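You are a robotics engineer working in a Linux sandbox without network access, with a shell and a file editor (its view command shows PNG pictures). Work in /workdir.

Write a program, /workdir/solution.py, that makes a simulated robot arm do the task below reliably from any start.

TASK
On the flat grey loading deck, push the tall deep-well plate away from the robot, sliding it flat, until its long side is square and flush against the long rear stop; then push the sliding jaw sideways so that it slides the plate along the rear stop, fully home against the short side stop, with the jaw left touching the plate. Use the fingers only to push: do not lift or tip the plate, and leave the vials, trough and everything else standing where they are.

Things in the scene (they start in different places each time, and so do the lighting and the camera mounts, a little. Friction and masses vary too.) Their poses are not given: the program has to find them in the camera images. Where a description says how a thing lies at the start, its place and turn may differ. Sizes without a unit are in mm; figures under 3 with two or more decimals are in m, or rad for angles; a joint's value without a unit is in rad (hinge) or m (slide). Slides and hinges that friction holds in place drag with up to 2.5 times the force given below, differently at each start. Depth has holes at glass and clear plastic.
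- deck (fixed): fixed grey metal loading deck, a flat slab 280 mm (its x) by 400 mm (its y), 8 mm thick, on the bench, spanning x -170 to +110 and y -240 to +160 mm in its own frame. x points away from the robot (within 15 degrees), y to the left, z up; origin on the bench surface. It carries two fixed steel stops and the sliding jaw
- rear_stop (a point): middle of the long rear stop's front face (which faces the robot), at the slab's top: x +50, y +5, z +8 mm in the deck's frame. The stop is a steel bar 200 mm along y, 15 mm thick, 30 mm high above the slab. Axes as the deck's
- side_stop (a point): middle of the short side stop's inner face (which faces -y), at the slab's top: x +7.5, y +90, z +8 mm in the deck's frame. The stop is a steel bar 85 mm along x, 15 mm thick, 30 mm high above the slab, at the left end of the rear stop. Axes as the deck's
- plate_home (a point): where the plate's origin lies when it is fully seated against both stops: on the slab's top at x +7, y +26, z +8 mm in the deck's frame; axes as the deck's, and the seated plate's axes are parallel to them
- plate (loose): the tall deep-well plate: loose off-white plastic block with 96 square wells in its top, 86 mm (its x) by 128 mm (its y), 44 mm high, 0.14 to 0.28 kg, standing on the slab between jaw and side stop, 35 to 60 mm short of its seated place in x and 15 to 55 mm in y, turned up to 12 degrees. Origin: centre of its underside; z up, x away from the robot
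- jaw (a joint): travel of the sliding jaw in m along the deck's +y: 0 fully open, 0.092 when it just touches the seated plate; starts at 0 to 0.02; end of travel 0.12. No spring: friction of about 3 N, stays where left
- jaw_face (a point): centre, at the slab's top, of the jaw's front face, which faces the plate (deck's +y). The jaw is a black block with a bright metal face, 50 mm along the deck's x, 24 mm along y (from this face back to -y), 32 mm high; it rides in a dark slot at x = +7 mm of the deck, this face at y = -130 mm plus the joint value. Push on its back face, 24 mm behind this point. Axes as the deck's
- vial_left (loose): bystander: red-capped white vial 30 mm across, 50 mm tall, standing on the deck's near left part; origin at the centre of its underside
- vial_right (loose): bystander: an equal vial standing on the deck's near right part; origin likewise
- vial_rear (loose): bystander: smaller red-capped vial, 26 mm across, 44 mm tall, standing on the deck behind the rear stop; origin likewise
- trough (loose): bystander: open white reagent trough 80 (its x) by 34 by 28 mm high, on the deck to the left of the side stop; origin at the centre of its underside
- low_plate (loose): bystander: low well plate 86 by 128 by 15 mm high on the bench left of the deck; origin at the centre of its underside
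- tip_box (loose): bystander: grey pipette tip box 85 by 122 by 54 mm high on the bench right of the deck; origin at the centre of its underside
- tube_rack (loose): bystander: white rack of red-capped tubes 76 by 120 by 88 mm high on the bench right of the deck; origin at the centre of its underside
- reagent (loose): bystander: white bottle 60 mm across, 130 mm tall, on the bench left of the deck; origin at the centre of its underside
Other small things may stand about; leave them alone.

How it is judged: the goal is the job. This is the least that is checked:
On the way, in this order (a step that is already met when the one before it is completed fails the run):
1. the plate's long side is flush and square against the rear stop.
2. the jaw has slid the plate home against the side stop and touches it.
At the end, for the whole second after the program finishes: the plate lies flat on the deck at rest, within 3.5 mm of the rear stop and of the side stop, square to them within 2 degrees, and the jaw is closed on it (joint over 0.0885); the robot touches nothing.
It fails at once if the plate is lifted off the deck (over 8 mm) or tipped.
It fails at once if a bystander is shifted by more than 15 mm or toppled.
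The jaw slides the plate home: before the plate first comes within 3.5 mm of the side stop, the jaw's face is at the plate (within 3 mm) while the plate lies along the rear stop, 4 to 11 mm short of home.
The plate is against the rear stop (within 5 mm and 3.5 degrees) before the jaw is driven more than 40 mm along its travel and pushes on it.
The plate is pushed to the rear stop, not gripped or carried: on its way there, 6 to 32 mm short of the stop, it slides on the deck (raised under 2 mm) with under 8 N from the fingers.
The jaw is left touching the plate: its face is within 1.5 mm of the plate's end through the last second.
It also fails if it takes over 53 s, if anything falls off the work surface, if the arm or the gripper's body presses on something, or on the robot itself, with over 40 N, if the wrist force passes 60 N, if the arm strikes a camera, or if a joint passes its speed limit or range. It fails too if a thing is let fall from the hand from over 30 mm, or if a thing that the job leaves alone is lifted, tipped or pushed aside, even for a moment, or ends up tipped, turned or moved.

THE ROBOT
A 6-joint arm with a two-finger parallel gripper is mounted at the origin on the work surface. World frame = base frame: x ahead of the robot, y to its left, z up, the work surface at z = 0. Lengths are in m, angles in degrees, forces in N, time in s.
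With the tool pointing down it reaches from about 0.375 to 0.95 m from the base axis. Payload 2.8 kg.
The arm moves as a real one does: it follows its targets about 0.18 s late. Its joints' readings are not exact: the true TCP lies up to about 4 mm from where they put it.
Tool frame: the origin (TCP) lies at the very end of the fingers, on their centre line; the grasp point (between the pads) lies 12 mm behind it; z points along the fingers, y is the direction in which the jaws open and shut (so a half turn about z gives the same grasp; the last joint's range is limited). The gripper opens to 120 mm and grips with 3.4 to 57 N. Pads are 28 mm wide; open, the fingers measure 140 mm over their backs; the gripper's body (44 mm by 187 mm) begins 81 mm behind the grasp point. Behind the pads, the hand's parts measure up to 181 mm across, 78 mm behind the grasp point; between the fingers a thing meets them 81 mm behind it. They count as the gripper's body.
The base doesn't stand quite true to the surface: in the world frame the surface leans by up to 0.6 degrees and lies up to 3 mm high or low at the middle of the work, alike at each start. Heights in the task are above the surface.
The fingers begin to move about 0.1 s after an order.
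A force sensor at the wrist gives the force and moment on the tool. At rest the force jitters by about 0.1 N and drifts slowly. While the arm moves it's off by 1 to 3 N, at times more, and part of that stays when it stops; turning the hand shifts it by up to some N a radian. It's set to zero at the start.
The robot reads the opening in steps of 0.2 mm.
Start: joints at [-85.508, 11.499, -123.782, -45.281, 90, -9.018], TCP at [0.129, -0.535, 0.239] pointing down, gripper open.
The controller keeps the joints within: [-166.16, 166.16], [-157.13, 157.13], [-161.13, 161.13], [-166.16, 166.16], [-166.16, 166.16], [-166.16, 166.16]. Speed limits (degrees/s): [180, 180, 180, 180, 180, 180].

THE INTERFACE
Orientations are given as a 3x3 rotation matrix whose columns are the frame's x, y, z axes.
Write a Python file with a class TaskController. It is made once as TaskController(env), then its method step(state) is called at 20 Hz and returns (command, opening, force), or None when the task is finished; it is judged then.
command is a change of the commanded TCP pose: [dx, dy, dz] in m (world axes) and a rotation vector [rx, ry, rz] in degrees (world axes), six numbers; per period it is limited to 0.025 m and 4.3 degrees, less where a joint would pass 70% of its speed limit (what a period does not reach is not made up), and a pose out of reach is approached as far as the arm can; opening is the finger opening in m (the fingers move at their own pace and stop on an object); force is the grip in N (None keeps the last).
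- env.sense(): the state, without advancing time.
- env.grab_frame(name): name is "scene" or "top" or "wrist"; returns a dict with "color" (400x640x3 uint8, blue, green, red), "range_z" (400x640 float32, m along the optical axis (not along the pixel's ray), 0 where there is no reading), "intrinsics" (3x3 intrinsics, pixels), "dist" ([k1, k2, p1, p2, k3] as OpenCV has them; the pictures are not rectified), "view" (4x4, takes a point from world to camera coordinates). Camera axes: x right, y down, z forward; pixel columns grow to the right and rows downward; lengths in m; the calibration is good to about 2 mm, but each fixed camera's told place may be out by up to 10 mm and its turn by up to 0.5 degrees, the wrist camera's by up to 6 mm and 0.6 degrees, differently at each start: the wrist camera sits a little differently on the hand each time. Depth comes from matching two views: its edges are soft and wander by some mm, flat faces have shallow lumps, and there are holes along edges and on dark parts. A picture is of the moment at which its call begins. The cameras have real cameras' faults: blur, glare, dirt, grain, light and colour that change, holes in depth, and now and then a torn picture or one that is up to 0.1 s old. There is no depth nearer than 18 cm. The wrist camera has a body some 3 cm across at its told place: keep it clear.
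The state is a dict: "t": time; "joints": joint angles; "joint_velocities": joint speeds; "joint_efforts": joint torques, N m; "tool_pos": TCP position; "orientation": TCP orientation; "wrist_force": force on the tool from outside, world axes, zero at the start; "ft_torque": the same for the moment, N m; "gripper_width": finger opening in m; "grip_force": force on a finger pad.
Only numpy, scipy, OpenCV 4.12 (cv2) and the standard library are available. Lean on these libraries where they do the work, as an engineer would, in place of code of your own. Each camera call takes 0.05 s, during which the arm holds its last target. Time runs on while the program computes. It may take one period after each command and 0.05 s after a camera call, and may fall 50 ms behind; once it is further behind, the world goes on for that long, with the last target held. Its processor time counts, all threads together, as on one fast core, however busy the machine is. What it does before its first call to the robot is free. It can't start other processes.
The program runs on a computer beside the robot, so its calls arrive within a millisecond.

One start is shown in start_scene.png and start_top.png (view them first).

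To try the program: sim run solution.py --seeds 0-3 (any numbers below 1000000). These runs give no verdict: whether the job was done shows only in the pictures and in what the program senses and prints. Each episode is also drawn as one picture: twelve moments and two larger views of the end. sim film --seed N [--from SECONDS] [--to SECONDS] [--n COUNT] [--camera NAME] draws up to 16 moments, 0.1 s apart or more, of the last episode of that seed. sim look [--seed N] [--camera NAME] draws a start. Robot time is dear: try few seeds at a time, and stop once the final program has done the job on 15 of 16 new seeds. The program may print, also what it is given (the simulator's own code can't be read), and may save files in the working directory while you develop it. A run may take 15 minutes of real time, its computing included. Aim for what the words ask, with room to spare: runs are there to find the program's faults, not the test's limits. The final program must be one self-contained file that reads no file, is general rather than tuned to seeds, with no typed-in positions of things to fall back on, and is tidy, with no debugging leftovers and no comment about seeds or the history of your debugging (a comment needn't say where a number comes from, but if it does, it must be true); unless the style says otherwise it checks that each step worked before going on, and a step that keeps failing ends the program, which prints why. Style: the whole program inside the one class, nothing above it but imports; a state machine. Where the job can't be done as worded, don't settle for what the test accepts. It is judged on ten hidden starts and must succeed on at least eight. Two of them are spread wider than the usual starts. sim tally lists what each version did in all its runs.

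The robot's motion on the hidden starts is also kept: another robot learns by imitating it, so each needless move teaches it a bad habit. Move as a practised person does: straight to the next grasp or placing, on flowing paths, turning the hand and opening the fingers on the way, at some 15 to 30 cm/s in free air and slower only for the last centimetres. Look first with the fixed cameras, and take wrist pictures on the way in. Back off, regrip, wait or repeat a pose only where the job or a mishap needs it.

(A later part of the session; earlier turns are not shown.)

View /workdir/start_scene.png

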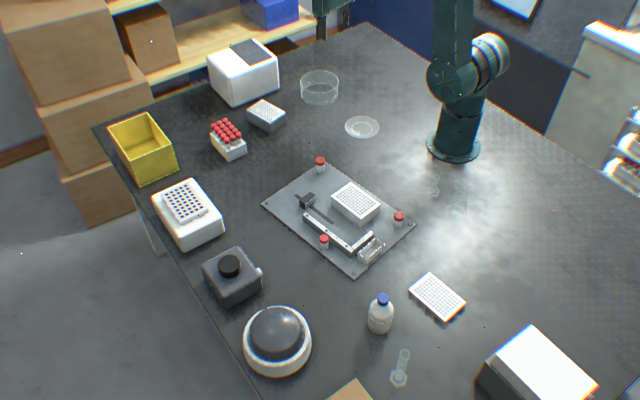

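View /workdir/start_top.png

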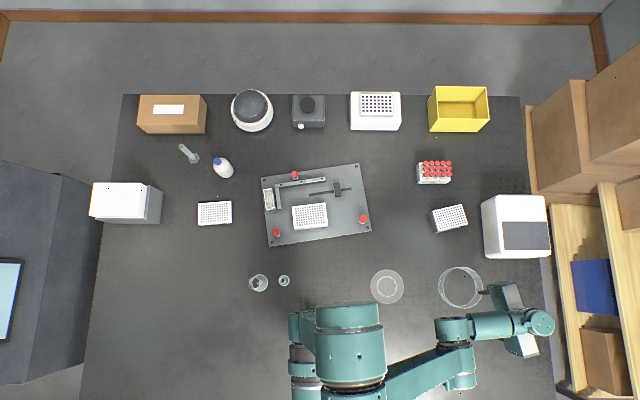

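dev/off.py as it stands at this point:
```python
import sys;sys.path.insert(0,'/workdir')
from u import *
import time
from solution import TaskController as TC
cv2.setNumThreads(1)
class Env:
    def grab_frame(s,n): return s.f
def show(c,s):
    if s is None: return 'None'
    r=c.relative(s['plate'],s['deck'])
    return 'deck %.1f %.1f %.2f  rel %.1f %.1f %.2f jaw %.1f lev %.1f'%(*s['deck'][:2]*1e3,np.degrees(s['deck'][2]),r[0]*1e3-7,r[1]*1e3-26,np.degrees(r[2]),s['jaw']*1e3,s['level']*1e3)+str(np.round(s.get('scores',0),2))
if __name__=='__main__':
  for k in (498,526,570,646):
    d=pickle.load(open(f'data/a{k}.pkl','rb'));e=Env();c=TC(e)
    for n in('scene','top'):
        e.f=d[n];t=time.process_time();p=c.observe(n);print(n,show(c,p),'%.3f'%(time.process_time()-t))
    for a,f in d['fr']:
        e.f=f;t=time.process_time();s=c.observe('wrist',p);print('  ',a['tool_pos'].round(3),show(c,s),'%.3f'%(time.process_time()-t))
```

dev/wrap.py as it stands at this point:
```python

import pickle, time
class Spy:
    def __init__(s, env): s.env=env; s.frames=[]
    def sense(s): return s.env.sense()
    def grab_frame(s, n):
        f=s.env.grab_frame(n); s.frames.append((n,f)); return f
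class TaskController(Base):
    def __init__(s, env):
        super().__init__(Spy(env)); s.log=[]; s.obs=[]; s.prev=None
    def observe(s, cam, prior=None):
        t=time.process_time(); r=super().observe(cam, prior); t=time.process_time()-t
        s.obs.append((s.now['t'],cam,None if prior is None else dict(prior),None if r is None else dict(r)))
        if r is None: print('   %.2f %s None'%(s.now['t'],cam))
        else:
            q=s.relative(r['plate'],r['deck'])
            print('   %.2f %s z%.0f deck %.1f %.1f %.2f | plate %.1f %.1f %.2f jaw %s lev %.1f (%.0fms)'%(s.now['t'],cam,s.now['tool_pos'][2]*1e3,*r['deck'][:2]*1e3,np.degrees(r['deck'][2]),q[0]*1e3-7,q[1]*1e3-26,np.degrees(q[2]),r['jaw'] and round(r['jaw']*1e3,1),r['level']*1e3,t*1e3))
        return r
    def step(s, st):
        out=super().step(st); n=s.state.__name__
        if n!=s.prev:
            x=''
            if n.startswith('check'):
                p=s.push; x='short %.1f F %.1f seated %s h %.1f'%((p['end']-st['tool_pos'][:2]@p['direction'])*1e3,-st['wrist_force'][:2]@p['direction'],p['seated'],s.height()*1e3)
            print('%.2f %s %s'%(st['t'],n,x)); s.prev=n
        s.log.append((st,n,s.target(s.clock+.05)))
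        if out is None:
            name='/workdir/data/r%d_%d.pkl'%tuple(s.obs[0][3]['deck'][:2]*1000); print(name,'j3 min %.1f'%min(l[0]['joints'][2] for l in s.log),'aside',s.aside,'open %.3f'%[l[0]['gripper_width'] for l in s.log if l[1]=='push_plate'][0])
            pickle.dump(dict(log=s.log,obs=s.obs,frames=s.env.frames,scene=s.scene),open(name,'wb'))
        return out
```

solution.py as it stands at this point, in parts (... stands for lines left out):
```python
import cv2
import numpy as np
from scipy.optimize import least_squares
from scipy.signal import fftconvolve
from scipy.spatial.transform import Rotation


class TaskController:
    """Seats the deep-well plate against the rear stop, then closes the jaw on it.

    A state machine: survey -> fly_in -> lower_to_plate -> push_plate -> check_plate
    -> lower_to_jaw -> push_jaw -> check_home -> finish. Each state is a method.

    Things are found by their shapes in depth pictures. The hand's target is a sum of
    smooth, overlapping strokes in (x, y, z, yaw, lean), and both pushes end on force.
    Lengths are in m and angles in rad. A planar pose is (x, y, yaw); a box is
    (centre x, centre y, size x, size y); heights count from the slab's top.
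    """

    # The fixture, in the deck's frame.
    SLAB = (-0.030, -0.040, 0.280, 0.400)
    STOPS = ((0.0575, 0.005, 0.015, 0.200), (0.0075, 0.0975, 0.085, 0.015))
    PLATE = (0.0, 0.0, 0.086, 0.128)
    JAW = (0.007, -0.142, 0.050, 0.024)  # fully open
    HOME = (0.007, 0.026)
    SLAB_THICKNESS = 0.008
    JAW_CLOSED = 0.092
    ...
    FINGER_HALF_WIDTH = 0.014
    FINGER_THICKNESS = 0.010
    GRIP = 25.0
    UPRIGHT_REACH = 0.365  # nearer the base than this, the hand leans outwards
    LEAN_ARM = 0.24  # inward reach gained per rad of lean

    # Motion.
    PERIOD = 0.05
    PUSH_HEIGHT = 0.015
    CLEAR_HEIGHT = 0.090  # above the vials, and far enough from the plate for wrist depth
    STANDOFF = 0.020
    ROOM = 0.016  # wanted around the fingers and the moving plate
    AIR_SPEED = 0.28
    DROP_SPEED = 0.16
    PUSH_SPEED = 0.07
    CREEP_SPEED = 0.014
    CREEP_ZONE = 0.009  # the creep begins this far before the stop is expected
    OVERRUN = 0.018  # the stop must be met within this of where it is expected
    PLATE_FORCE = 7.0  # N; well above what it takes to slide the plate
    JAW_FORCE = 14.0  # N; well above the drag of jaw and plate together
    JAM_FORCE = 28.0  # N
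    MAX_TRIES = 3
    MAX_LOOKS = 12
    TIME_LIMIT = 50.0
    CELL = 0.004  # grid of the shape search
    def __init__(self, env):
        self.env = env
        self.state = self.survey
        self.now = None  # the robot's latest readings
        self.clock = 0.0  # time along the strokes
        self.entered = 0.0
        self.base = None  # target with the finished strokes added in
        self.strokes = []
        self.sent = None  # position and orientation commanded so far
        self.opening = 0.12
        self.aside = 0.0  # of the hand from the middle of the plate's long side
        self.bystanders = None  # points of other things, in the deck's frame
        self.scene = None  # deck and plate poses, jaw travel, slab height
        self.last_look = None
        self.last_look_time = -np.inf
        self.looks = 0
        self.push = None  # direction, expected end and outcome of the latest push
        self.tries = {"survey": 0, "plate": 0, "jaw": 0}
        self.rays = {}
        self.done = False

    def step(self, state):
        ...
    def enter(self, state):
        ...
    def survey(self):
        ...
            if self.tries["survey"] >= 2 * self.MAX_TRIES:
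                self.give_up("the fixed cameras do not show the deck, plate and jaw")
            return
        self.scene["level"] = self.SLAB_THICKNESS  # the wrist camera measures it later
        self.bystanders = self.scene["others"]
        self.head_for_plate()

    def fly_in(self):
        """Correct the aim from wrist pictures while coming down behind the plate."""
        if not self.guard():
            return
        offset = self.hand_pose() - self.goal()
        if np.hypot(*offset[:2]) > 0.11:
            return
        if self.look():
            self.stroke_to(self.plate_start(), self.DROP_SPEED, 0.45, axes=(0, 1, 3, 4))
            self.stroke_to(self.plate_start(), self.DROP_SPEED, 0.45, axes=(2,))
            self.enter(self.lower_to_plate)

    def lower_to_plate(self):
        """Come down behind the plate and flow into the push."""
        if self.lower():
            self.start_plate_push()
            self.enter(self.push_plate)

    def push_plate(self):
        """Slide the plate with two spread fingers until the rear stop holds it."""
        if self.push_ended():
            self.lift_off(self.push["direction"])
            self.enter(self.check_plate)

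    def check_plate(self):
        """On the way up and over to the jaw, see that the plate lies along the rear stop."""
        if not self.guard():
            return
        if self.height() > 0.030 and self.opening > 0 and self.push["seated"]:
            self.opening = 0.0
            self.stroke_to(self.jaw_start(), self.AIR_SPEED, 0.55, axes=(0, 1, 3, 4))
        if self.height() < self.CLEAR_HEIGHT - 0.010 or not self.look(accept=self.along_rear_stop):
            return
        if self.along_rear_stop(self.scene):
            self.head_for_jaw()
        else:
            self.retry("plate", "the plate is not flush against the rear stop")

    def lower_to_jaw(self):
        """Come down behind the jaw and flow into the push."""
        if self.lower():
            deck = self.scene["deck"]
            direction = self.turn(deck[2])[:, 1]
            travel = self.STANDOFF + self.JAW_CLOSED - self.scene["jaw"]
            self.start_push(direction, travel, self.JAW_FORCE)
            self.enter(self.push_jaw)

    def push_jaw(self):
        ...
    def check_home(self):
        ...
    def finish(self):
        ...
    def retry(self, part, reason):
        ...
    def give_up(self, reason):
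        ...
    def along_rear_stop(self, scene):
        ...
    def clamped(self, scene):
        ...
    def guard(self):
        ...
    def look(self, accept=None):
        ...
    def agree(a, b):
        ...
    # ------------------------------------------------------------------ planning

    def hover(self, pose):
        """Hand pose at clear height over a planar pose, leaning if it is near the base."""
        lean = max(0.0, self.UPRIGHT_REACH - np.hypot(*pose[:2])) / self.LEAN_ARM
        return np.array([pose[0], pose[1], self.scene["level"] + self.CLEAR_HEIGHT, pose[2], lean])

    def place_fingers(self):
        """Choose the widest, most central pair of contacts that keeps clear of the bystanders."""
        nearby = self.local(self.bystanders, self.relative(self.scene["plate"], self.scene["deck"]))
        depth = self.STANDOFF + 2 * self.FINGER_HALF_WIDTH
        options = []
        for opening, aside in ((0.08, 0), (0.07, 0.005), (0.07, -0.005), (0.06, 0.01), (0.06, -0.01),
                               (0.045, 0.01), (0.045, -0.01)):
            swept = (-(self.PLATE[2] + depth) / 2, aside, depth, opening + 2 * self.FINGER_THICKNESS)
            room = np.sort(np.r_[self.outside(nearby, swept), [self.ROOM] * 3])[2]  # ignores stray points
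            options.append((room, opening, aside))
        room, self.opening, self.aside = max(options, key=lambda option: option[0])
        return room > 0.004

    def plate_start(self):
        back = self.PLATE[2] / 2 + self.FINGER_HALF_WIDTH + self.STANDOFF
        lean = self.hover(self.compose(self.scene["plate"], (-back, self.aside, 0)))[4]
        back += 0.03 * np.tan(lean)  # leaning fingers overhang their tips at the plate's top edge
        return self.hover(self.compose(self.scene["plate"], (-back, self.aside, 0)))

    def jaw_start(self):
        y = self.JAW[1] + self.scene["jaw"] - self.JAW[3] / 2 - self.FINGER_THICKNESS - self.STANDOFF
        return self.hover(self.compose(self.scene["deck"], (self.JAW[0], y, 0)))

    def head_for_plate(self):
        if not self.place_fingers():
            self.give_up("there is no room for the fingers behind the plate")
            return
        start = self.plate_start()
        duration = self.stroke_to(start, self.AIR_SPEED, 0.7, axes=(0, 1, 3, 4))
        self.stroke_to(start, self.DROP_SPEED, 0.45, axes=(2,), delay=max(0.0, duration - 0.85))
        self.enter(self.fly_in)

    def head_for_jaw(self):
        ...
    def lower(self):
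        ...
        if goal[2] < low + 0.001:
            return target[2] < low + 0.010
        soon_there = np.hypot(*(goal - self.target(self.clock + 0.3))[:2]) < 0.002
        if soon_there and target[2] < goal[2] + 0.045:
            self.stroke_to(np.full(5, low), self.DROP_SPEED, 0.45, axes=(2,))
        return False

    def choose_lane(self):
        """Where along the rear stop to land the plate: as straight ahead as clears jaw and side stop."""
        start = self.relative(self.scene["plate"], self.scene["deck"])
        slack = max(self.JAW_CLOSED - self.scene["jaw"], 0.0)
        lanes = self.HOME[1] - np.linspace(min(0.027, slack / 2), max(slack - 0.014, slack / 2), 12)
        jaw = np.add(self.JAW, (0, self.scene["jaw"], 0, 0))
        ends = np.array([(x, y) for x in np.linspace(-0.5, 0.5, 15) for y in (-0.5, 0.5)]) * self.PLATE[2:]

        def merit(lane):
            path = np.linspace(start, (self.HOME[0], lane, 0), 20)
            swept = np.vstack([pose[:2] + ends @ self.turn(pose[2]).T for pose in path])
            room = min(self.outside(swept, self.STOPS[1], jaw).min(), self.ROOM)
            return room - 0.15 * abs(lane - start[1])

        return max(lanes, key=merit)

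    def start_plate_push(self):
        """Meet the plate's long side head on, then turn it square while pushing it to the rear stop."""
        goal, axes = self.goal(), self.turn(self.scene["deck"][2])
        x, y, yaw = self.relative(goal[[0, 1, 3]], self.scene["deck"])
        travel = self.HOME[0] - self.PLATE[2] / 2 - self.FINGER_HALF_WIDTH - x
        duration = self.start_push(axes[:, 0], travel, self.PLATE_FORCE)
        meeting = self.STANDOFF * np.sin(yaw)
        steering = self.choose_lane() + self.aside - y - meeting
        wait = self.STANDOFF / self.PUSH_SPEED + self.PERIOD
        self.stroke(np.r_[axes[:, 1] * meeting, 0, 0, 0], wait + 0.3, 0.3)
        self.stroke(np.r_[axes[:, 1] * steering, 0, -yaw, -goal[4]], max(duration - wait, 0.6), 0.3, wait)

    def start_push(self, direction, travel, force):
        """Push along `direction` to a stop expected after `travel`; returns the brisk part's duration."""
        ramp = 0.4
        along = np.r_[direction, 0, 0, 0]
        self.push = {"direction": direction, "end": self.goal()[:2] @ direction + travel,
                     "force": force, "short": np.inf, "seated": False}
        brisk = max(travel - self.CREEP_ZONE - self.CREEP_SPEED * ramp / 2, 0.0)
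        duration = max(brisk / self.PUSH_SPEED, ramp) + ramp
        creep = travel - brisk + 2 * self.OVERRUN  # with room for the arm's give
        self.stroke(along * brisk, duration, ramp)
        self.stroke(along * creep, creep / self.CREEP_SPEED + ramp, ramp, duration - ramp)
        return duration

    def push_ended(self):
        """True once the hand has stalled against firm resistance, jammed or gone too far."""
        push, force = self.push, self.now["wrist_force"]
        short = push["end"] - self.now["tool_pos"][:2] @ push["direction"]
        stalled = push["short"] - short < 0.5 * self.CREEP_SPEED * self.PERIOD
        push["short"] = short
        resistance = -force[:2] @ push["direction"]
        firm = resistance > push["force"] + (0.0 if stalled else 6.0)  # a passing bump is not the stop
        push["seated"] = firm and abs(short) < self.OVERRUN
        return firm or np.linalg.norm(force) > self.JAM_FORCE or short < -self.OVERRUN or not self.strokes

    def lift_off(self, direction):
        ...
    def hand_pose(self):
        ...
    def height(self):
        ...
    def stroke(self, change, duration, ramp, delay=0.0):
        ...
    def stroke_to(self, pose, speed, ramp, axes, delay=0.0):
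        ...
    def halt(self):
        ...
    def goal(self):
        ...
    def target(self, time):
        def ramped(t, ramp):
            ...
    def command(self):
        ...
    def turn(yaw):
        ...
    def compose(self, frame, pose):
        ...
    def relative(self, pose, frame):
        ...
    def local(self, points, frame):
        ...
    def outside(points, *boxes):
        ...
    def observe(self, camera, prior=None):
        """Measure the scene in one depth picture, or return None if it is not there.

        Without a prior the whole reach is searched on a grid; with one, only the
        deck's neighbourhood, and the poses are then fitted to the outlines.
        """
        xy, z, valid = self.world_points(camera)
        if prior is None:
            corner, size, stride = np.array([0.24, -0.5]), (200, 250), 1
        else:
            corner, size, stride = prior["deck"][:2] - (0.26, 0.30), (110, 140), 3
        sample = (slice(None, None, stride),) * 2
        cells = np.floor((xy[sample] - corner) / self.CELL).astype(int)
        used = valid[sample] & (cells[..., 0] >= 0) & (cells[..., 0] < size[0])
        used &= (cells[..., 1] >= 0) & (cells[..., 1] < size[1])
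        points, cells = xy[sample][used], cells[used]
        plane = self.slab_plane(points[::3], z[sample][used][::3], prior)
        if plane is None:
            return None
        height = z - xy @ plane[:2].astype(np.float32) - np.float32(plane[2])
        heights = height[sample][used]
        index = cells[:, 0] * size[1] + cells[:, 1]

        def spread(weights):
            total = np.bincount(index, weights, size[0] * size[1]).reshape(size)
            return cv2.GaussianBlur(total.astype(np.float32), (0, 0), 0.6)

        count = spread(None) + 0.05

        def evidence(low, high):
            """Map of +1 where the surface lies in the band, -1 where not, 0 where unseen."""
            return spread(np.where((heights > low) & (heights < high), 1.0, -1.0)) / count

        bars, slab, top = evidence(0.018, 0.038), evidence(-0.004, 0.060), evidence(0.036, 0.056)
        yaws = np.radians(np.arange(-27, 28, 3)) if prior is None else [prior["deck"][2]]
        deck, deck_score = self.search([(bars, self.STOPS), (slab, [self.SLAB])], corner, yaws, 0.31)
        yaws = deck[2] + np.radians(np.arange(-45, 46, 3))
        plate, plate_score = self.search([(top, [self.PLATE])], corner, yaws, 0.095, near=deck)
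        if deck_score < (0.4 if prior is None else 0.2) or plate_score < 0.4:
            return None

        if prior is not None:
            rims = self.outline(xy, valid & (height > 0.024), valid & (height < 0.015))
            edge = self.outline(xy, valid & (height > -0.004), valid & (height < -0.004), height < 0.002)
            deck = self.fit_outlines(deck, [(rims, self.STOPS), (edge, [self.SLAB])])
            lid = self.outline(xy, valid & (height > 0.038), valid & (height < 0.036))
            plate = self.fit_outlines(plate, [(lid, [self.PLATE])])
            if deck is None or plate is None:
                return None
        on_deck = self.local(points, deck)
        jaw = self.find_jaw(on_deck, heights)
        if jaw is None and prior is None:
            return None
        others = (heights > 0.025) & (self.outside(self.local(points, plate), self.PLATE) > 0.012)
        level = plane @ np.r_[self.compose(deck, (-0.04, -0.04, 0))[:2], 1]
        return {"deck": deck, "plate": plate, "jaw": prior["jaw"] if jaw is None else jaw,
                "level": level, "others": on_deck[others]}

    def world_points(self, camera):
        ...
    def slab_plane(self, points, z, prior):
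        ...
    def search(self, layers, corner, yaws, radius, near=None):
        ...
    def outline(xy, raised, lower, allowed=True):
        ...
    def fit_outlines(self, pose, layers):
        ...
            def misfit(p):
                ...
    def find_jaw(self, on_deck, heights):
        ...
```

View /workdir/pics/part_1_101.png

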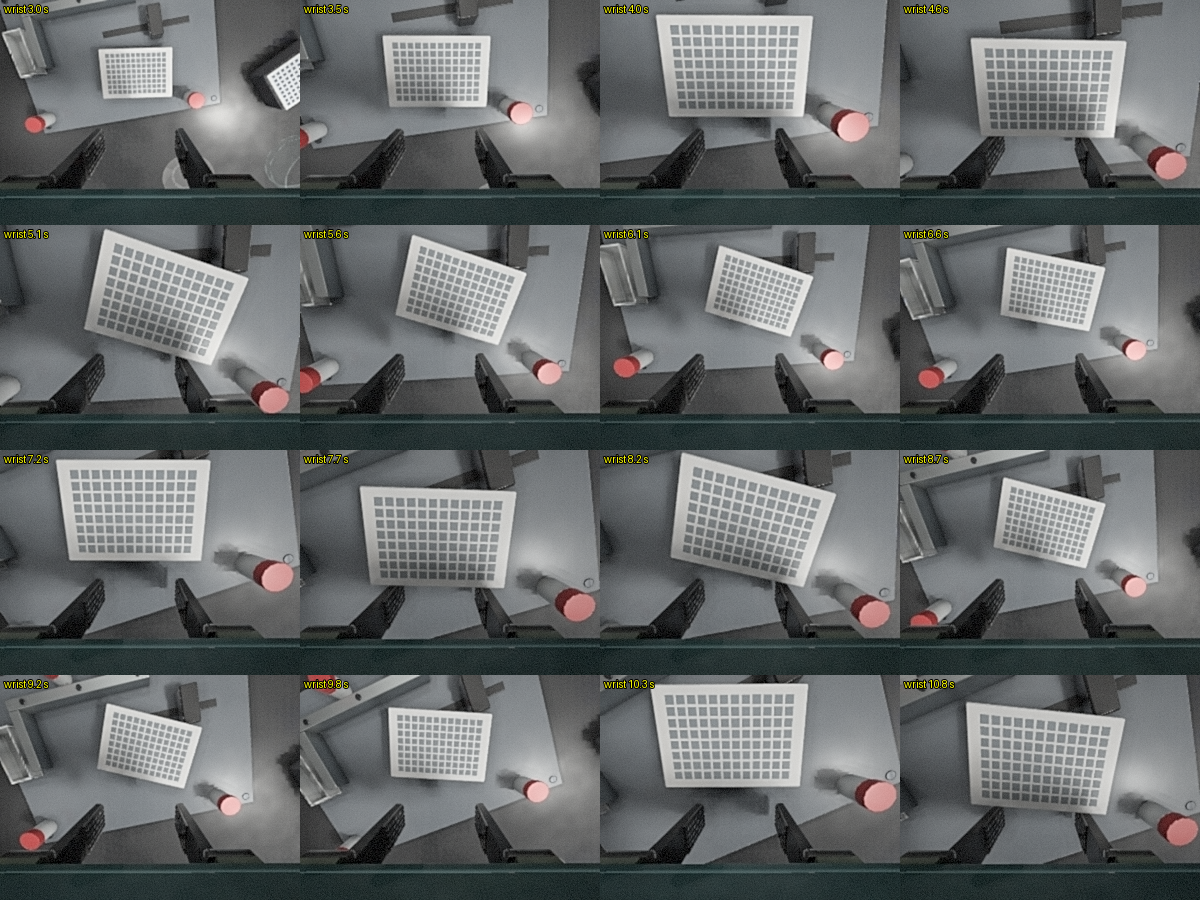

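```bash
cd /workdir; time sim look --seed 101 --camera top; ls -t pics | head -3; python3 -c "
import cv2,glob,os
f=max(glob.glob('pics/*'),key=os.path.getmtime);print(cv2.imread(f).shape)"
```

```text
picture: /workdir/pics/look_1.png
look_1.png
part_1_101.png
film_25_107.png
(400, 640, 3)

real	0m1.501s
user	0m0.027s
sys	0m0.015s
```

```bash
cd /workdir; mkdir -p looks; for s in $(seq 100 159); do f=$(sim look --seed $s --camera top | awk '{print $2}'); mv $f looks/$s.png; done; python3 - <<'E'
import cv2,numpy as np
for n,r in enumerate((range(100,130),range(130,160))):
    t=[]
    for s in r:
        i=cv2.resize(cv2.imread(f'looks/{s}.png')[130:285,225:415],None,fx=1.7,fy=1.7,interpolation=cv2.INTER_CUBIC);cv2.putText(i,str(s),(3,16),0,.6,(0,255,255),2);t.append(i)
    cv2.imwrite(f'/tmp/m{n}.png',np.vstack([np.hstack(t[k:k+6]) for k in range(0,30,6)]))
E
```

View /tmp/m0.png

View /tmp/m1.png

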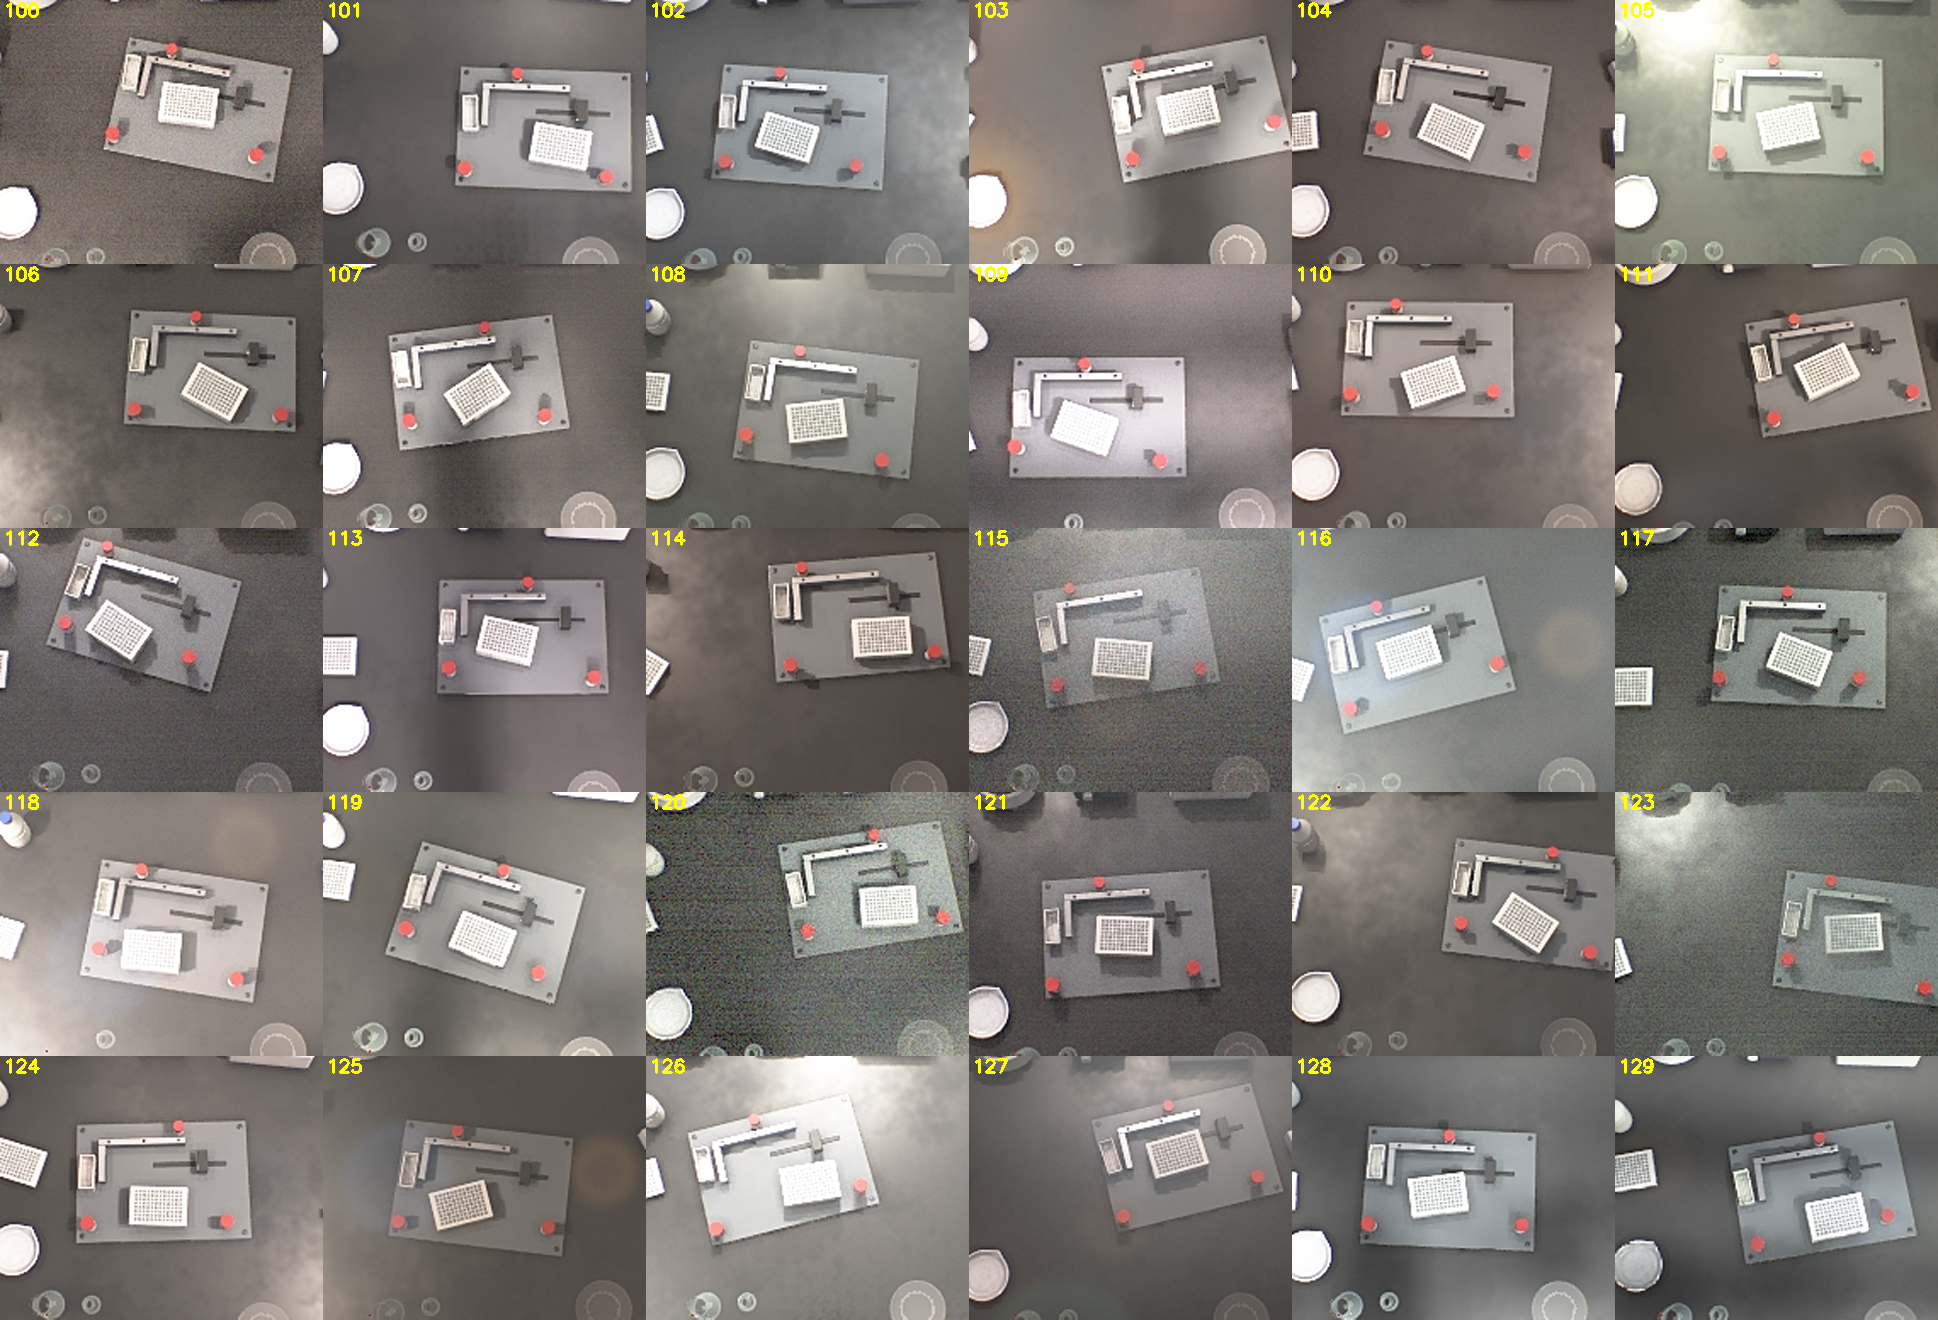

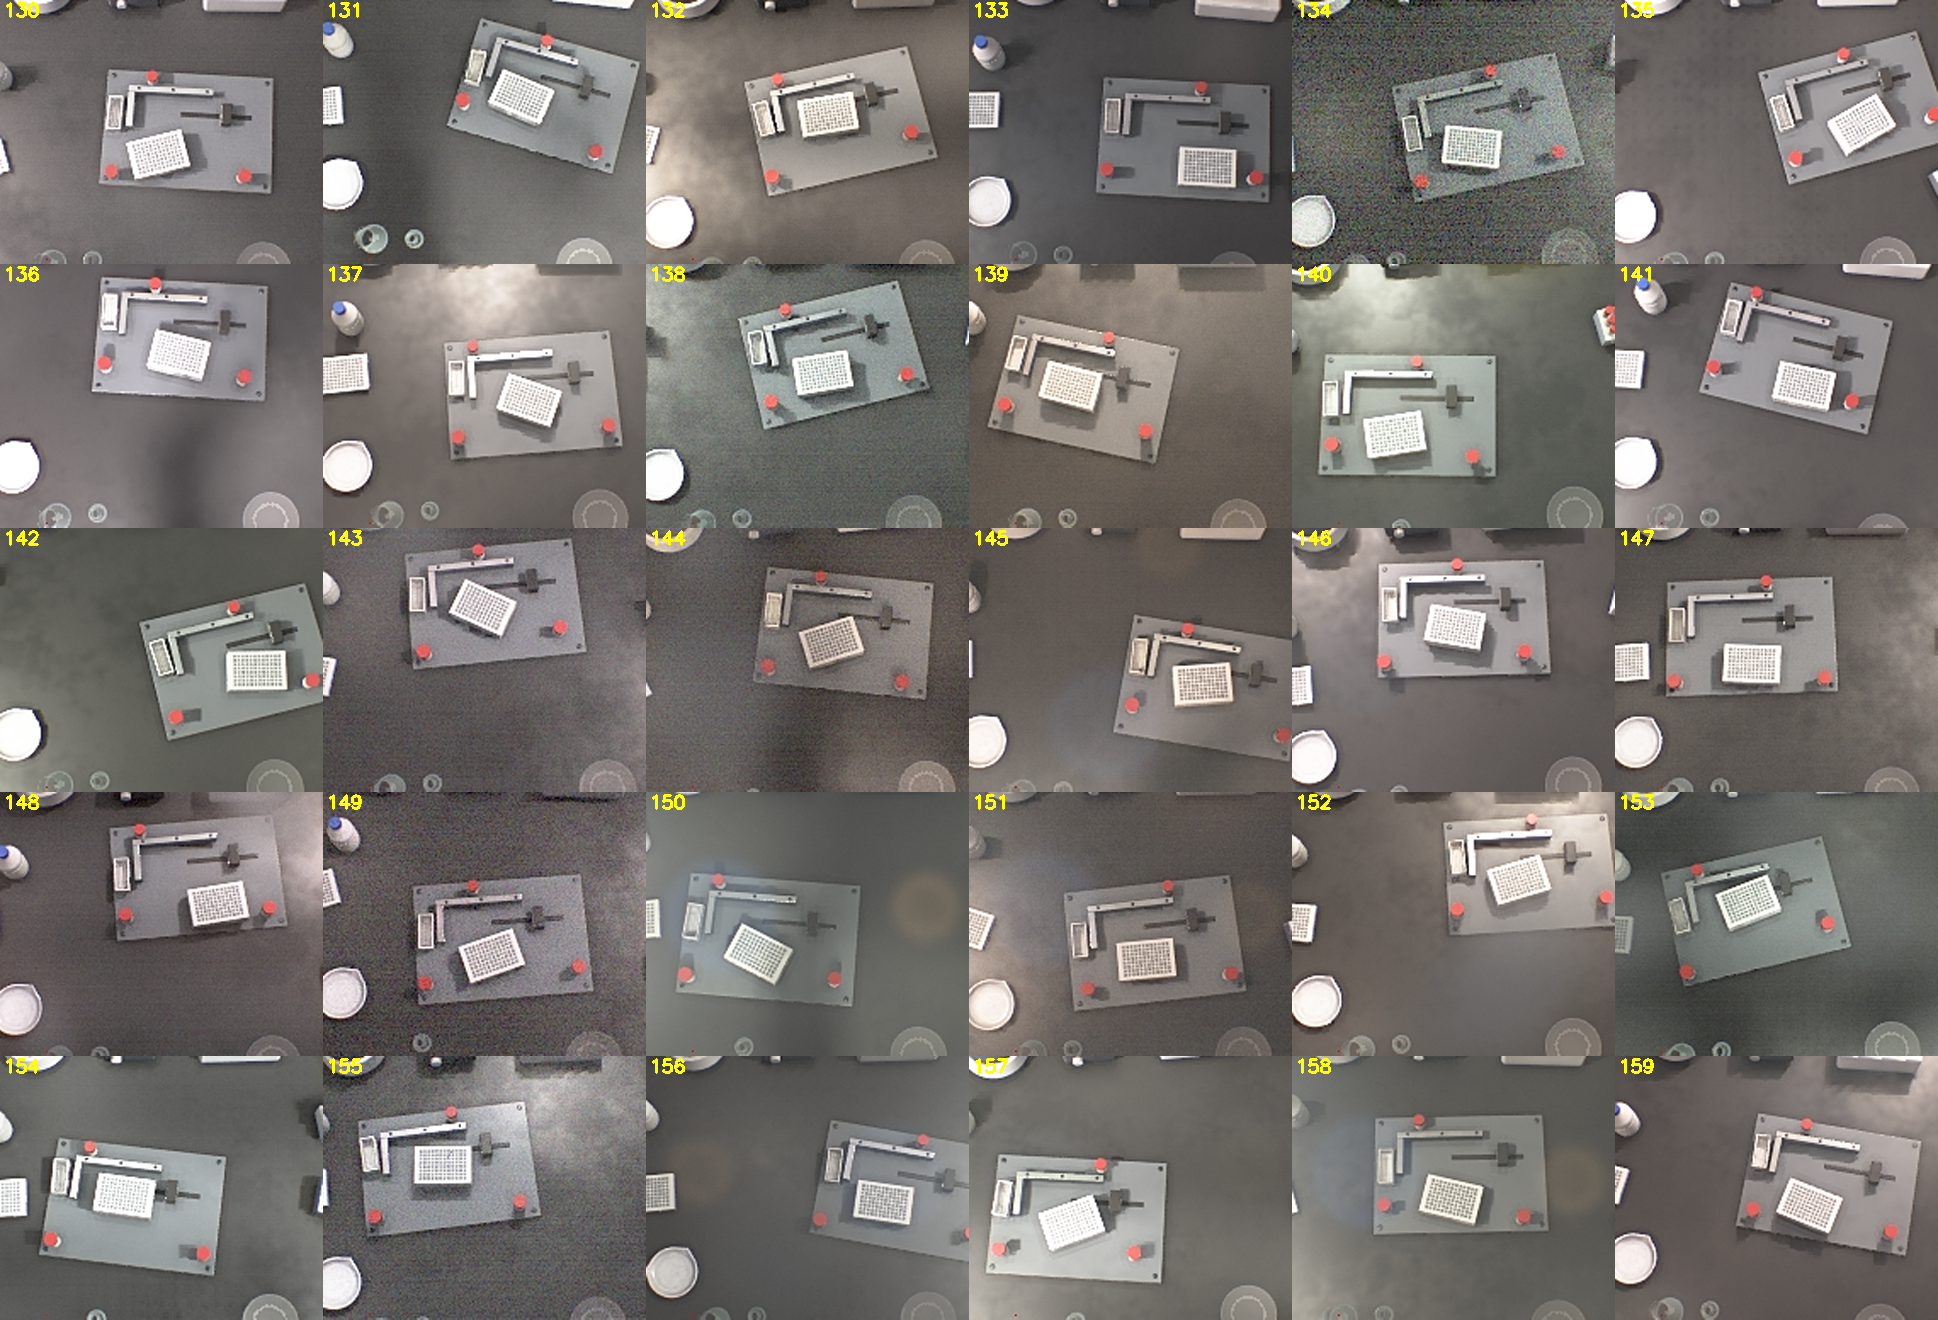

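```bash
cd /workdir; cat > dev/grab2.py <<'E'
import pickle, zlib
class TaskController:
    def __init__(s, env): s.env=env
    def step(s, st):
        f=s.env.grab_frame('top');n='/workdir/data/t%d.pkl'%zlib.crc32(f['view'].tobytes())
        pickle.dump(f,open(n,'wb'));print(n)
E
sim run dev/grab2.py --seeds 101,114,118,120,126,129,130,133,141,142,148,159 > /tmp/o.txt; cat /tmp/o.txt | head -5
cat > dev/v2.py <<'E'
from off import *
import re
for seed,n in re.findall(r'seed (\d+): ran.*?(/workdir/data/t\d+.pkl)',open('/tmp/o.txt').read(),re.S):
    e=Env();c=TC(e);e.f=pickle.load(open(n,'rb'));p=c.observe('top');o=p['others'];r=c.relative(p['plate'],p['deck'])
    o=o[(o[:,0]<-.06)&(c.outside(o,c.SLAB)<.01)]
    v=[np.median(o[m],0) for m in (o[:,1]>0,o[:,1]<0)]
    print(seed,show(c,p),'vials',[np.round(x*1e3) for x in v],'in plate frame',[np.round(c.local(x,r)*1e3) for x in v])
E
python3 dev/v2.py
```

```text
seed 101: ran (1.35 s)
  peaks (forces smoothed over 0.04 s; joint_speed as a share of its limit): {'wrist_N': 0.03, 'joint_speed': 0.0}
  printed:
    /workdir/data/t1206695413.pkl
seed 114: ran (1.35 s)
101 deck 538.0 -94.0 3.00  rel -86.9 -97.9 -9.00 jaw 20.5 lev 4.50 vials [array([-139.,  138.]), array([-147., -171.])] in plate frame [array([-91., 198.]), array([ -51., -108.])]
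114 deck 614.0 -86.0 6.00  rel -100.6 -112.7 0.00 jaw 20.0 lev 11.10 vials [array([-144.,  121.]), array([-137., -196.])] in plate frame [array([-50., 208.]), array([ -44., -110.])]
118 deck 510.0 14.0 -9.00  rel -101.0 -20.6 9.00 jaw 11.2 lev 17.30 vials [array([-112.,  122.]), array([-126., -191.])] in plate frame [array([  0., 118.]), array([ -63., -189.])]
120 deck 618.0 -138.0 6.00  rel -98.5 -92.8 -6.00 jaw 23.2 lev 6.00 vials [array([-120.,  127.]), array([-146., -179.])] in plate frame [array([-48., 190.]), array([ -43., -117.])]
126 deck 554.0 94.0 15.00  rel -92.9 -114.8 -6.00 jaw 10.9 lev 9.40 vials [array([-138.,  138.]), array([-127., -199.])] in plate frame [array([-75., 220.]), array([ -29., -114.])]
129 deck 530.0 -46.0 12.00  rel -106.6 -90.7 3.00 jaw 18.5 lev 13.60 vials [array([-134.,  124.]), array([-119., -171.])] in plate frame [array([-24., 190.]), array([ -25., -105.])]
130 deck 562.0 -34.0 -3.00  rel -108.3 -3.3 18.00 jaw 11.0 lev 4.60 vials [array([-143.,  123.]), array([-137., -177.])] in plate frame [array([ -8., 108.]), array([ -96., -179.])]
133 deck 558.0 -78.0 0.00  rel -107.0 -118.0 0.00 jaw 15.8 lev 18.80 vials [array([-128.,  132.]), array([-117., -202.])] in plate frame [array([-28., 224.]), array([ -17., -110.])]
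141 deck 642.0 -2.0 -9.00  rel -108.9 -98.8 0.00 jaw 10.8 lev 7.00 vials [array([-114.,  138.]), array([-109., -179.])] in plate frame [array([-12., 210.]), array([  -7., -106.])]
142 deck 510.0 -126.0 12.00  rel -75.3 -97.4 -12.00 jaw 8.0 lev 10.10 vials [array([-130.,  127.]), array([-119., -183.])] in plate frame [array([-101.,  181.]), array([ -26., -120.])]
148 deck 670.0 -54.0 6.00  rel -119.6 -102.6 3.00 jaw 12.7 lev 6.00 vials [array([-121.,  137.]), array([-142., -191.])] in plate frame [array([  3., 214.]), array([ -35., -112.])]
159 deck 570.0 -86.0 -6.00  rel -111.3 -28.9 -12.00 jaw 1.6 lev 1.20 vials [array([-138.,  121.]), array([-130., -194.])] in plate frame [array([-59., 114.]), array([  14., -192.])]
```

```bash
cd /workdir; cp solution.py dev/v1.py; python3 - <<'E'
s=open('solution.py').read()
def rep(a,b):
    global s
    assert s.count(a)==1,a
    s=s.replace(a,b)
def between(a,b,new):
    global s
    i=s.index(a);j=s.index(b,i);s=s[:i]+new+s[j:]
rep("""Each state is a method.
""","""Each state is a method.
    A plate that stands in front of the jaw or the side stop is first slid into the lane
    between them: lower_to_plate -> slide_into_lane -> leave_plate_end -> fly_in.
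""")
rep("smooth, overlapping strokes in (x, y, z, yaw, lean), and both pushes end on force.","smooth, overlapping strokes in (x, y, z, yaw, lean); pushes to a stop end on force.")
rep("""    ROOM = 0.016  # wanted around the fingers and the moving plate
""","""    END_STANDOFF = 0.012  # at the plate's end, where a vial may stand close
    ROOM = 0.016  # wanted around the fingers and the moving plate
    LEAST_ROOM = 0.008  # with less around the plate, it is first slid into the lane
""")
rep("""        self.aside = 0.0  # of the hand from the middle of the plate's long side
        self.bystanders = None  # points of other things, in the deck's frame
""","""        self.plan = None  # how to make the next push on the plate
        self.bystanders = None  # points of everything that stands around the plate
""")
rep('{"survey": 0, "plate": 0, "jaw": 0}','{"survey": 0, "lane": 0, "plate": 0, "jaw": 0}')
between("    def fly_in","    def push_plate",'''    def fly_in(self):
        """Correct the plan and the aim from wrist pictures while coming in to the plate."""
        if not self.guard():
            return
        offset = self.hand_pose() - self.goal()
        if np.hypot(*offset[:2]) > 0.11 or self.height() < self.CLEAR_HEIGHT - 0.010:
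            return
        before = self.scene
        if not self.look():
            return
        if not before["close_up"]:
            self.bystanders = self.bystanders + self.scene["plate"][:2] - before["plate"][:2]
        if self.make_plan():
            self.stroke_to(self.plate_start(), self.DROP_SPEED, 0.45, axes=(0, 1, 3, 4))
            self.stroke_to(self.plate_start(), self.DROP_SPEED, 0.45, axes=(2,))
            self.enter(self.lower_to_plate)

    def lower_to_plate(self):
        """Come down next to the plate and flow into the planned push."""
        if not self.lower():
            return
        if "slide" in self.plan:
            self.tries["lane"] += 1
            self.start_slide()
            self.enter(self.slide_into_lane)
        else:
            self.start_plate_push()
            self.enter(self.push_plate)

    def slide_into_lane(self):
        """Push the plate's end with closed fingers until its way to the rear stop is open."""
        if self.push_ended():
            self.lift_off(self.push["direction"])
            self.enter(self.leave_plate_end)

    def leave_plate_end(self):
        """Once above the plate, head for where it should now be; fly_in checks that it is."""
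        if self.guard() and self.height() > 0.045:
            self.scene["plate"] = self.compose(self.scene["plate"], np.r_[self.plan["slide"], 0])
            self.head_for_plate()

''')
between("    def place_fingers","    def jaw_start",'''    def make_plan(self):
        """Decide how to push the plate next; gives up and returns False if there is no way."""
        lane, room, wanted = self.choose_lane()
        self.plan = None
        if room < wanted and self.tries["lane"] < self.MAX_TRIES:
            self.plan = self.plan_slide()
        if self.plan is None and room > 0:
            self.plan = self.plan_push(lane, self.PUSH_SPEED / (1 if room >= wanted else 2))
        if self.plan is None:
            self.give_up("the plate's way to the rear stop is blocked, or the fingers have no room")
            return False
        self.opening = self.plan["opening"]
        return True

    def choose_lane(self):
        """Where along the rear stop to land the plate, the room it has on the way, and the room it needs."""
        start = self.relative(self.scene["plate"], self.scene["deck"])
        slack = max(self.JAW_CLOSED - self.scene["jaw"], 0.0)
        lanes = self.HOME[1] - np.linspace(min(0.027, slack / 2), max(slack - 0.014, slack / 2), 12)
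        jaw = np.add(self.JAW, (0, self.scene["jaw"], 0, 0))
        sides = [(along, edge) for along in np.linspace(-0.5, 0.5, 17) for edge in (-0.5, 0.5)]
        outline = np.vstack([sides, np.fliplr(sides)]) * self.PLATE[2:]

        def room(poses):
            swept = np.vstack([pose[:2] + outline @ self.turn(pose[2]).T for pose in poses])
            return min(self.outside(swept, self.STOPS[1], jaw).min(), self.ROOM)

        # The fingers' friction can steer the plate only so far from the way it faces.
        headings = np.arctan2(lanes - start[1], max(self.HOME[0] - start[0], 0.02))
        excess = np.maximum(np.abs(headings) - np.radians(25), np.abs(headings - start[2]) - np.radians(35))
        options = [(lane, room(np.linspace(start, (self.HOME[0], lane, 0), 24)))
                   for lane in lanes[excess <= max(excess.min(), 0)]]
        lane, best = max(options, key=lambda option: option[1] - 0.15 * abs(option[0] - start[1]))
        if excess.min() > np.radians(8):
            best = min(best, self.LEAST_ROOM / 4)
        return lane, best, min(self.LEAST_ROOM, room([start]) - 0.002)

    def finger_room(self, hand, opening):
        """Least gap between the fingers and a bystander, over hand places in the plate's frame."""
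        nearby = self.local(self.bystanders, self.scene["plate"])
        nearby = nearby[np.hypot(*nearby.T) < 0.2]
        fingers = [(x, y, 2 * self.FINGER_HALF_WIDTH, opening + 2 * self.FINGER_THICKNESS) for x, y in hand]
        return np.sort(np.r_[self.outside(nearby, *fingers), [self.ROOM] * 3])[2]  # ignores stray points

    def plan_push(self, lane, speed):
        """The widest, most central pair of contacts on the long side that clears the bystanders."""
        touch = -self.PLATE[2] / 2 - self.FINGER_HALF_WIDTH
        options = [(self.finger_room([(touch - self.STANDOFF, aside), (touch, aside)], opening), opening, aside)
                   for opening, aside in ((0.08, 0), (0.07, 0.005), (0.07, -0.005), (0.06, 0.01), (0.06, -0.01),
                                          (0.045, 0.01), (0.045, -0.01))]
        room, opening, aside = max(options, key=lambda option: option[0])
        if room < 0.003:
            return None
        return {"hand": (touch - self.STANDOFF, aside), "opening": opening, "lane": lane, "speed": speed}

    def plan_slide(self):
        """A push on the plate's end into the lane, as nearly through its middle as the bystanders allow."""
        _, y, yaw = self.relative(self.scene["plate"], self.scene["deck"])
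        shift = self.HOME[1] - (self.JAW_CLOSED - self.scene["jaw"]) / 2 - y
        side, half_length = np.sign(shift), self.PLATE[3] / 2
        shift = side * max(abs(shift) - 0.012, abs(shift) / 2)
        central = -side * half_length * np.tan(yaw)  # pushed here, the plate goes straight along the deck
        options = []
        for place in np.linspace(-0.036, 0.036, 19):
            edge = np.clip(central, place - self.FINGER_HALF_WIDTH, place + self.FINGER_HALF_WIDTH)
            heading = np.array([-(central + edge) / 2 / half_length, side])
            slide = heading * shift / (self.turn(yaw) @ heading)[1]
            touch = np.array([place, -side * (half_length + self.FINGER_THICKNESS)])
            hand = touch - heading * self.END_STANDOFF
            room = self.finger_room(np.linspace(hand, touch + slide, 6), 0.0)
            options.append((room - 0.12 * abs(place - central), room, hand, touch + slide - hand, slide))
        _, room, hand, travel, slide = max(options, key=lambda option: option[0])
        if room < 0.003:
            return None
        return {"hand": hand, "opening": 0.0, "travel": travel, "slide": slide}

    def plate_start(self):
        x, y = self.plan["hand"]
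        start = self.hover(self.compose(self.scene["plate"], (x, y, 0)))
        if "slide" in self.plan:
            return start
        overhang = 0.03 * np.tan(start[4])  # of leaning fingers, at the plate's top edge
        return self.hover(self.compose(self.scene["plate"], (x - overhang, y, 0)))

''')
rep("""        if not self.place_fingers():
            self.give_up("there is no room for the fingers behind the plate")
            return
""","""        if not self.make_plan():
            return
""")
rep("self.AIR_SPEED, 0.7, axes","self.AIR_SPEED, 0.6, axes")
i=s.rindex("    def choose_lane");j=s.index("    def start_plate_push");s=s[:i]+'''    def start_slide(self):
        travel = self.turn(self.scene["plate"][2]) @ self.plan["travel"]
        length = np.linalg.norm(travel)
        self.watch_push(travel / length, length, self.PLATE_FORCE)
        self.stroke(np.r_[travel, 0, 0, 0], max(length / self.PUSH_SPEED, 0.35) + 0.35, 0.35)

'''+s[j:]
rep("self.start_push(axes[:, 0], travel, self.PLATE_FORCE)",'self.start_push(axes[:, 0], travel, self.plan["speed"], self.PLATE_FORCE)')
rep("self.start_push(direction, travel, self.JAW_FORCE)",'self.start_push(direction, travel, self.PUSH_SPEED, self.JAW_FORCE)')
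rep("self.choose_lane() + self.aside - y",'self.plan["lane"] + self.plan["hand"][1] - y')
rep("wait = self.STANDOFF / self.PUSH_SPEED",'wait = self.STANDOFF / self.plan["speed"]')
rep("def start_push(self, direction, travel, force)","def start_push(self, direction, travel, speed, force)")
rep("max(brisk / self.PUSH_SPEED, ramp)","max(brisk / speed, ramp)")
rep("""        self.push = {"direction": direction, "end": self.goal()[:2] @ direction + travel,
                     "force": force, "short": np.inf, "seated": False}
""","""        self.watch_push(direction, travel, force)
""")
rep("""    def push_ended(self):
        \"\"\"True once the hand has stalled against firm resistance, jammed or gone too far.""","""    def watch_push(self, direction, travel, force):
        self.push = {"direction": direction, "end": self.goal()[:2] @ direction + travel,
                     "force": force, "short": np.inf, "seated": False}

    def push_ended(self):
        \"\"\"True once the hand has met firm resistance or used up its travel.""")
rep("""push["force"] + (0.0 if stalled else 6.0)""","""push["force"] * (1.0 if stalled else 1.4)""")
rep("""        if deck_score < (0.4 if prior is None else 0.2) or plate_score < 0.4:
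            return None
""","""        deck_seen = deck_score > (0.4 if prior is None else 0.2)
        if plate_score < 0.4 or not (deck_seen or prior is not None and prior["close_up"]):
            return None
""")
rep("""            deck = self.fit_outlines(deck, [(rims, self.STOPS), (edge, [self.SLAB])])
""","""            deck = self.fit_outlines(deck, [(rims, self.STOPS), (edge, [self.SLAB])]) if deck_seen else prior["deck"]
""")
rep('''"others": on_deck[others]}''','''"others": points[others], "close_up": prior is not None}''')
rep("""        on_deck = self.local(points, deck)
        jaw = self.find_jaw(on_deck, heights)""","""        jaw = self.find_jaw(self.local(points, deck), heights)""")
open('solution.py','w').write(s)
w=open('dev/wrap.py').read().replace("'aside',s.aside,","")
w=w.replace("    def step(s, st):","""    def make_plan(s):
        r=super().make_plan(); print('   plan',np.round(np.array(s.choose_lane())*1e3,1),s.plan and {k:np.round(np.array(v)*1e3,1).tolist() for k,v in s.plan.items()}); return r
    def step(s, st):""")
open('dev/wrap.py','w').write(w)
E
cat > dev/v3.py <<'E'
from off import *
import re,glob
L=re.findall(r'seed (\d+): ran.*?(/workdir/data/t\d+.pkl)',open('/tmp/o.txt').read(),re.S)+[('g',f) for f in sorted(glob.glob('data/g*.pkl'))]
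for seed,n in L:
    e=Env();c=TC(e);e.f=pickle.load(open(n,'rb'));e.f=e.f.get('top',e.f);p=c.observe('top');c.scene=p;c.bystanders=p['others'];c.give_up=print
    t=time.time();c.make_plan();t=time.time()-t
    print(seed,show(c,p)[20:60],np.round(np.array(c.choose_lane())*1e3,1),{k:np.round(np.array(v)*1e3,1).tolist() for k,v in c.plan.items()},'room %.1f'%(1e3*c.finger_room([c.plan['hand']],c.opening)),'%.0fms'%(t*1e3))
E
OMP_NUM_THREADS=1 python3 dev/v3.py
```

```text
101 0  rel -86.9 -97.9 -9.00 jaw 20.5 lev 4. [-31.5 -11.6   8. ] {'hand': [13.9, -86.0], 'opening': 0.0, 'travel': [-9.7, 61.5], 'slide': [-7.8, 49.5]} room 16.0 5ms
114 0  rel -100.6 -112.7 0.00 jaw 20.0 lev 1 [-32.  -11.8   8. ] {'hand': [0.0, -86.0], 'opening': 0.0, 'travel': [0.0, 76.7], 'slide': [0.0, 64.7]} room 16.0 4ms
118 0  rel -101.0 -20.6 9.00 jaw 11.2 lev 17 [-1. 16.  8.] {'hand': [-77.0, 0.0], 'opening': 80.0, 'lane': -1.0, 'speed': 70.0} room 16.0 3ms
120 00  rel -98.5 -92.8 -6.00 jaw 23.2 lev 6 [-21.2  -6.6   8. ] {'hand': [9.3, -86.0], 'opening': 0.0, 'travel': [-6.1, 58.1], 'slide': [-4.9, 46.1]} room 16.0 4ms
126 0  rel -92.9 -114.8 -6.00 jaw 10.9 lev 9 [-41.1 -10.9   8. ] {'hand': [9.3, -86.0], 'opening': 0.0, 'travel': [-7.8, 73.9], 'slide': [-6.5, 61.9]} room 16.0 4ms
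129 00  rel -106.6 -90.7 3.00 jaw 18.5 lev 1 [-15.8   1.4   8. ] {'hand': [20.2, -86.0], 'opening': 0.0, 'travel': [-1.1, 54.0], 'slide': [-0.9, 42.0]} room 16.0 6ms
130 00  rel -108.3 -3.3 18.00 jaw 11.0 lev 4 [-4.6  5.3  8. ] {'hand': [31.9, 86.0], 'opening': 0.0, 'travel': [-11.7, -36.0], 'slide': [-7.8, -24.0]} room 16.0 6ms
133 0  rel -107.0 -118.0 0.00 jaw 15.8 lev 1 [-36.2 -11.3   8. ] {'hand': [29.3, -86.0], 'opening': 0.0, 'travel': [-8.7, 79.9], 'slide': [-7.4, 67.9]} room 15.9 5ms
141 0  rel -108.9 -98.8 0.00 jaw 10.8 lev 7. [-22.9   1.9   8. ] {'hand': [38.1, -86.0], 'opening': 0.0, 'travel': [-10.0, 58.2], 'slide': [-7.9, 46.2]} room 16.0 5ms
142 .00  rel -75.3 -97.4 -12.00 jaw 8.0 lev  [-40.1  -7.7   8. ] {'hand': [14.6, -86.0], 'opening': 0.0, 'travel': [-11.6, 54.4], 'slide': [-9.0, 42.4]} room 16.0 4ms
148 0  rel -119.6 -102.6 3.00 jaw 12.7 lev 6 [-21.9   1.8   8. ] {'hand': [7.4, -86.0], 'opening': 0.0, 'travel': [3.3, 62.9], 'slide': [2.7, 50.9]} room 16.0 5ms
159 00  rel -111.3 -28.9 -12.00 jaw 1.6 lev  [-1. 16.  8.] {'hand': [-77.0, 0.0], 'opening': 80.0, 'lane': -1.0, 'speed': 70.0} room 16.0 5ms
g 00  rel -59.8 -43.4 6.00 jaw 11.5 lev 9. [-19.  16.   8.] {'hand': [-77.0, 0.0], 'opening': 80.0, 'lane': -19.0, 'speed': 70.0} room 16.0 3ms
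g 00  rel -82.0 -8.8 -15.00 jaw 12.2 lev 1 [-1.  13.5  8. ] {'hand': [-77.0, 0.0], 'opening': 80.0, 'lane': -1.0, 'speed': 70.0} room 16.0 2ms
g .00  rel -71.3 -31.5 0.00 jaw 4.6 lev 17 [-5.2 16.   8. ] {'hand': [-77.0, 0.0], 'opening': 80.0, 'lane': -5.2, 'speed': 70.0} room 16.0 4ms
g   rel -67.8 -38.8 -27.00 jaw 15.8 lev 15 [-13.8  16.    8. ] {'hand': [-77.0, 0.0], 'opening': 80.0, 'lane': -13.8, 'speed': 70.0} room 16.0 3ms
g .00  rel -75.8 -48.8 -15.00 jaw 14.3 lev [-24.3  16.    8. ] {'hand': [-77.0, 0.0], 'opening': 80.0, 'lane': -24.3, 'speed': 70.0} room 16.0 3ms
g 0  rel -60.6 -51.7 -3.00 jaw 1.9 lev 4.7 [-27.8  16.    8. ] {'hand': [-77.0, 0.0], 'opening': 80.0, 'lane': -27.8, 'speed': 70.0} room 16.0 3ms
```

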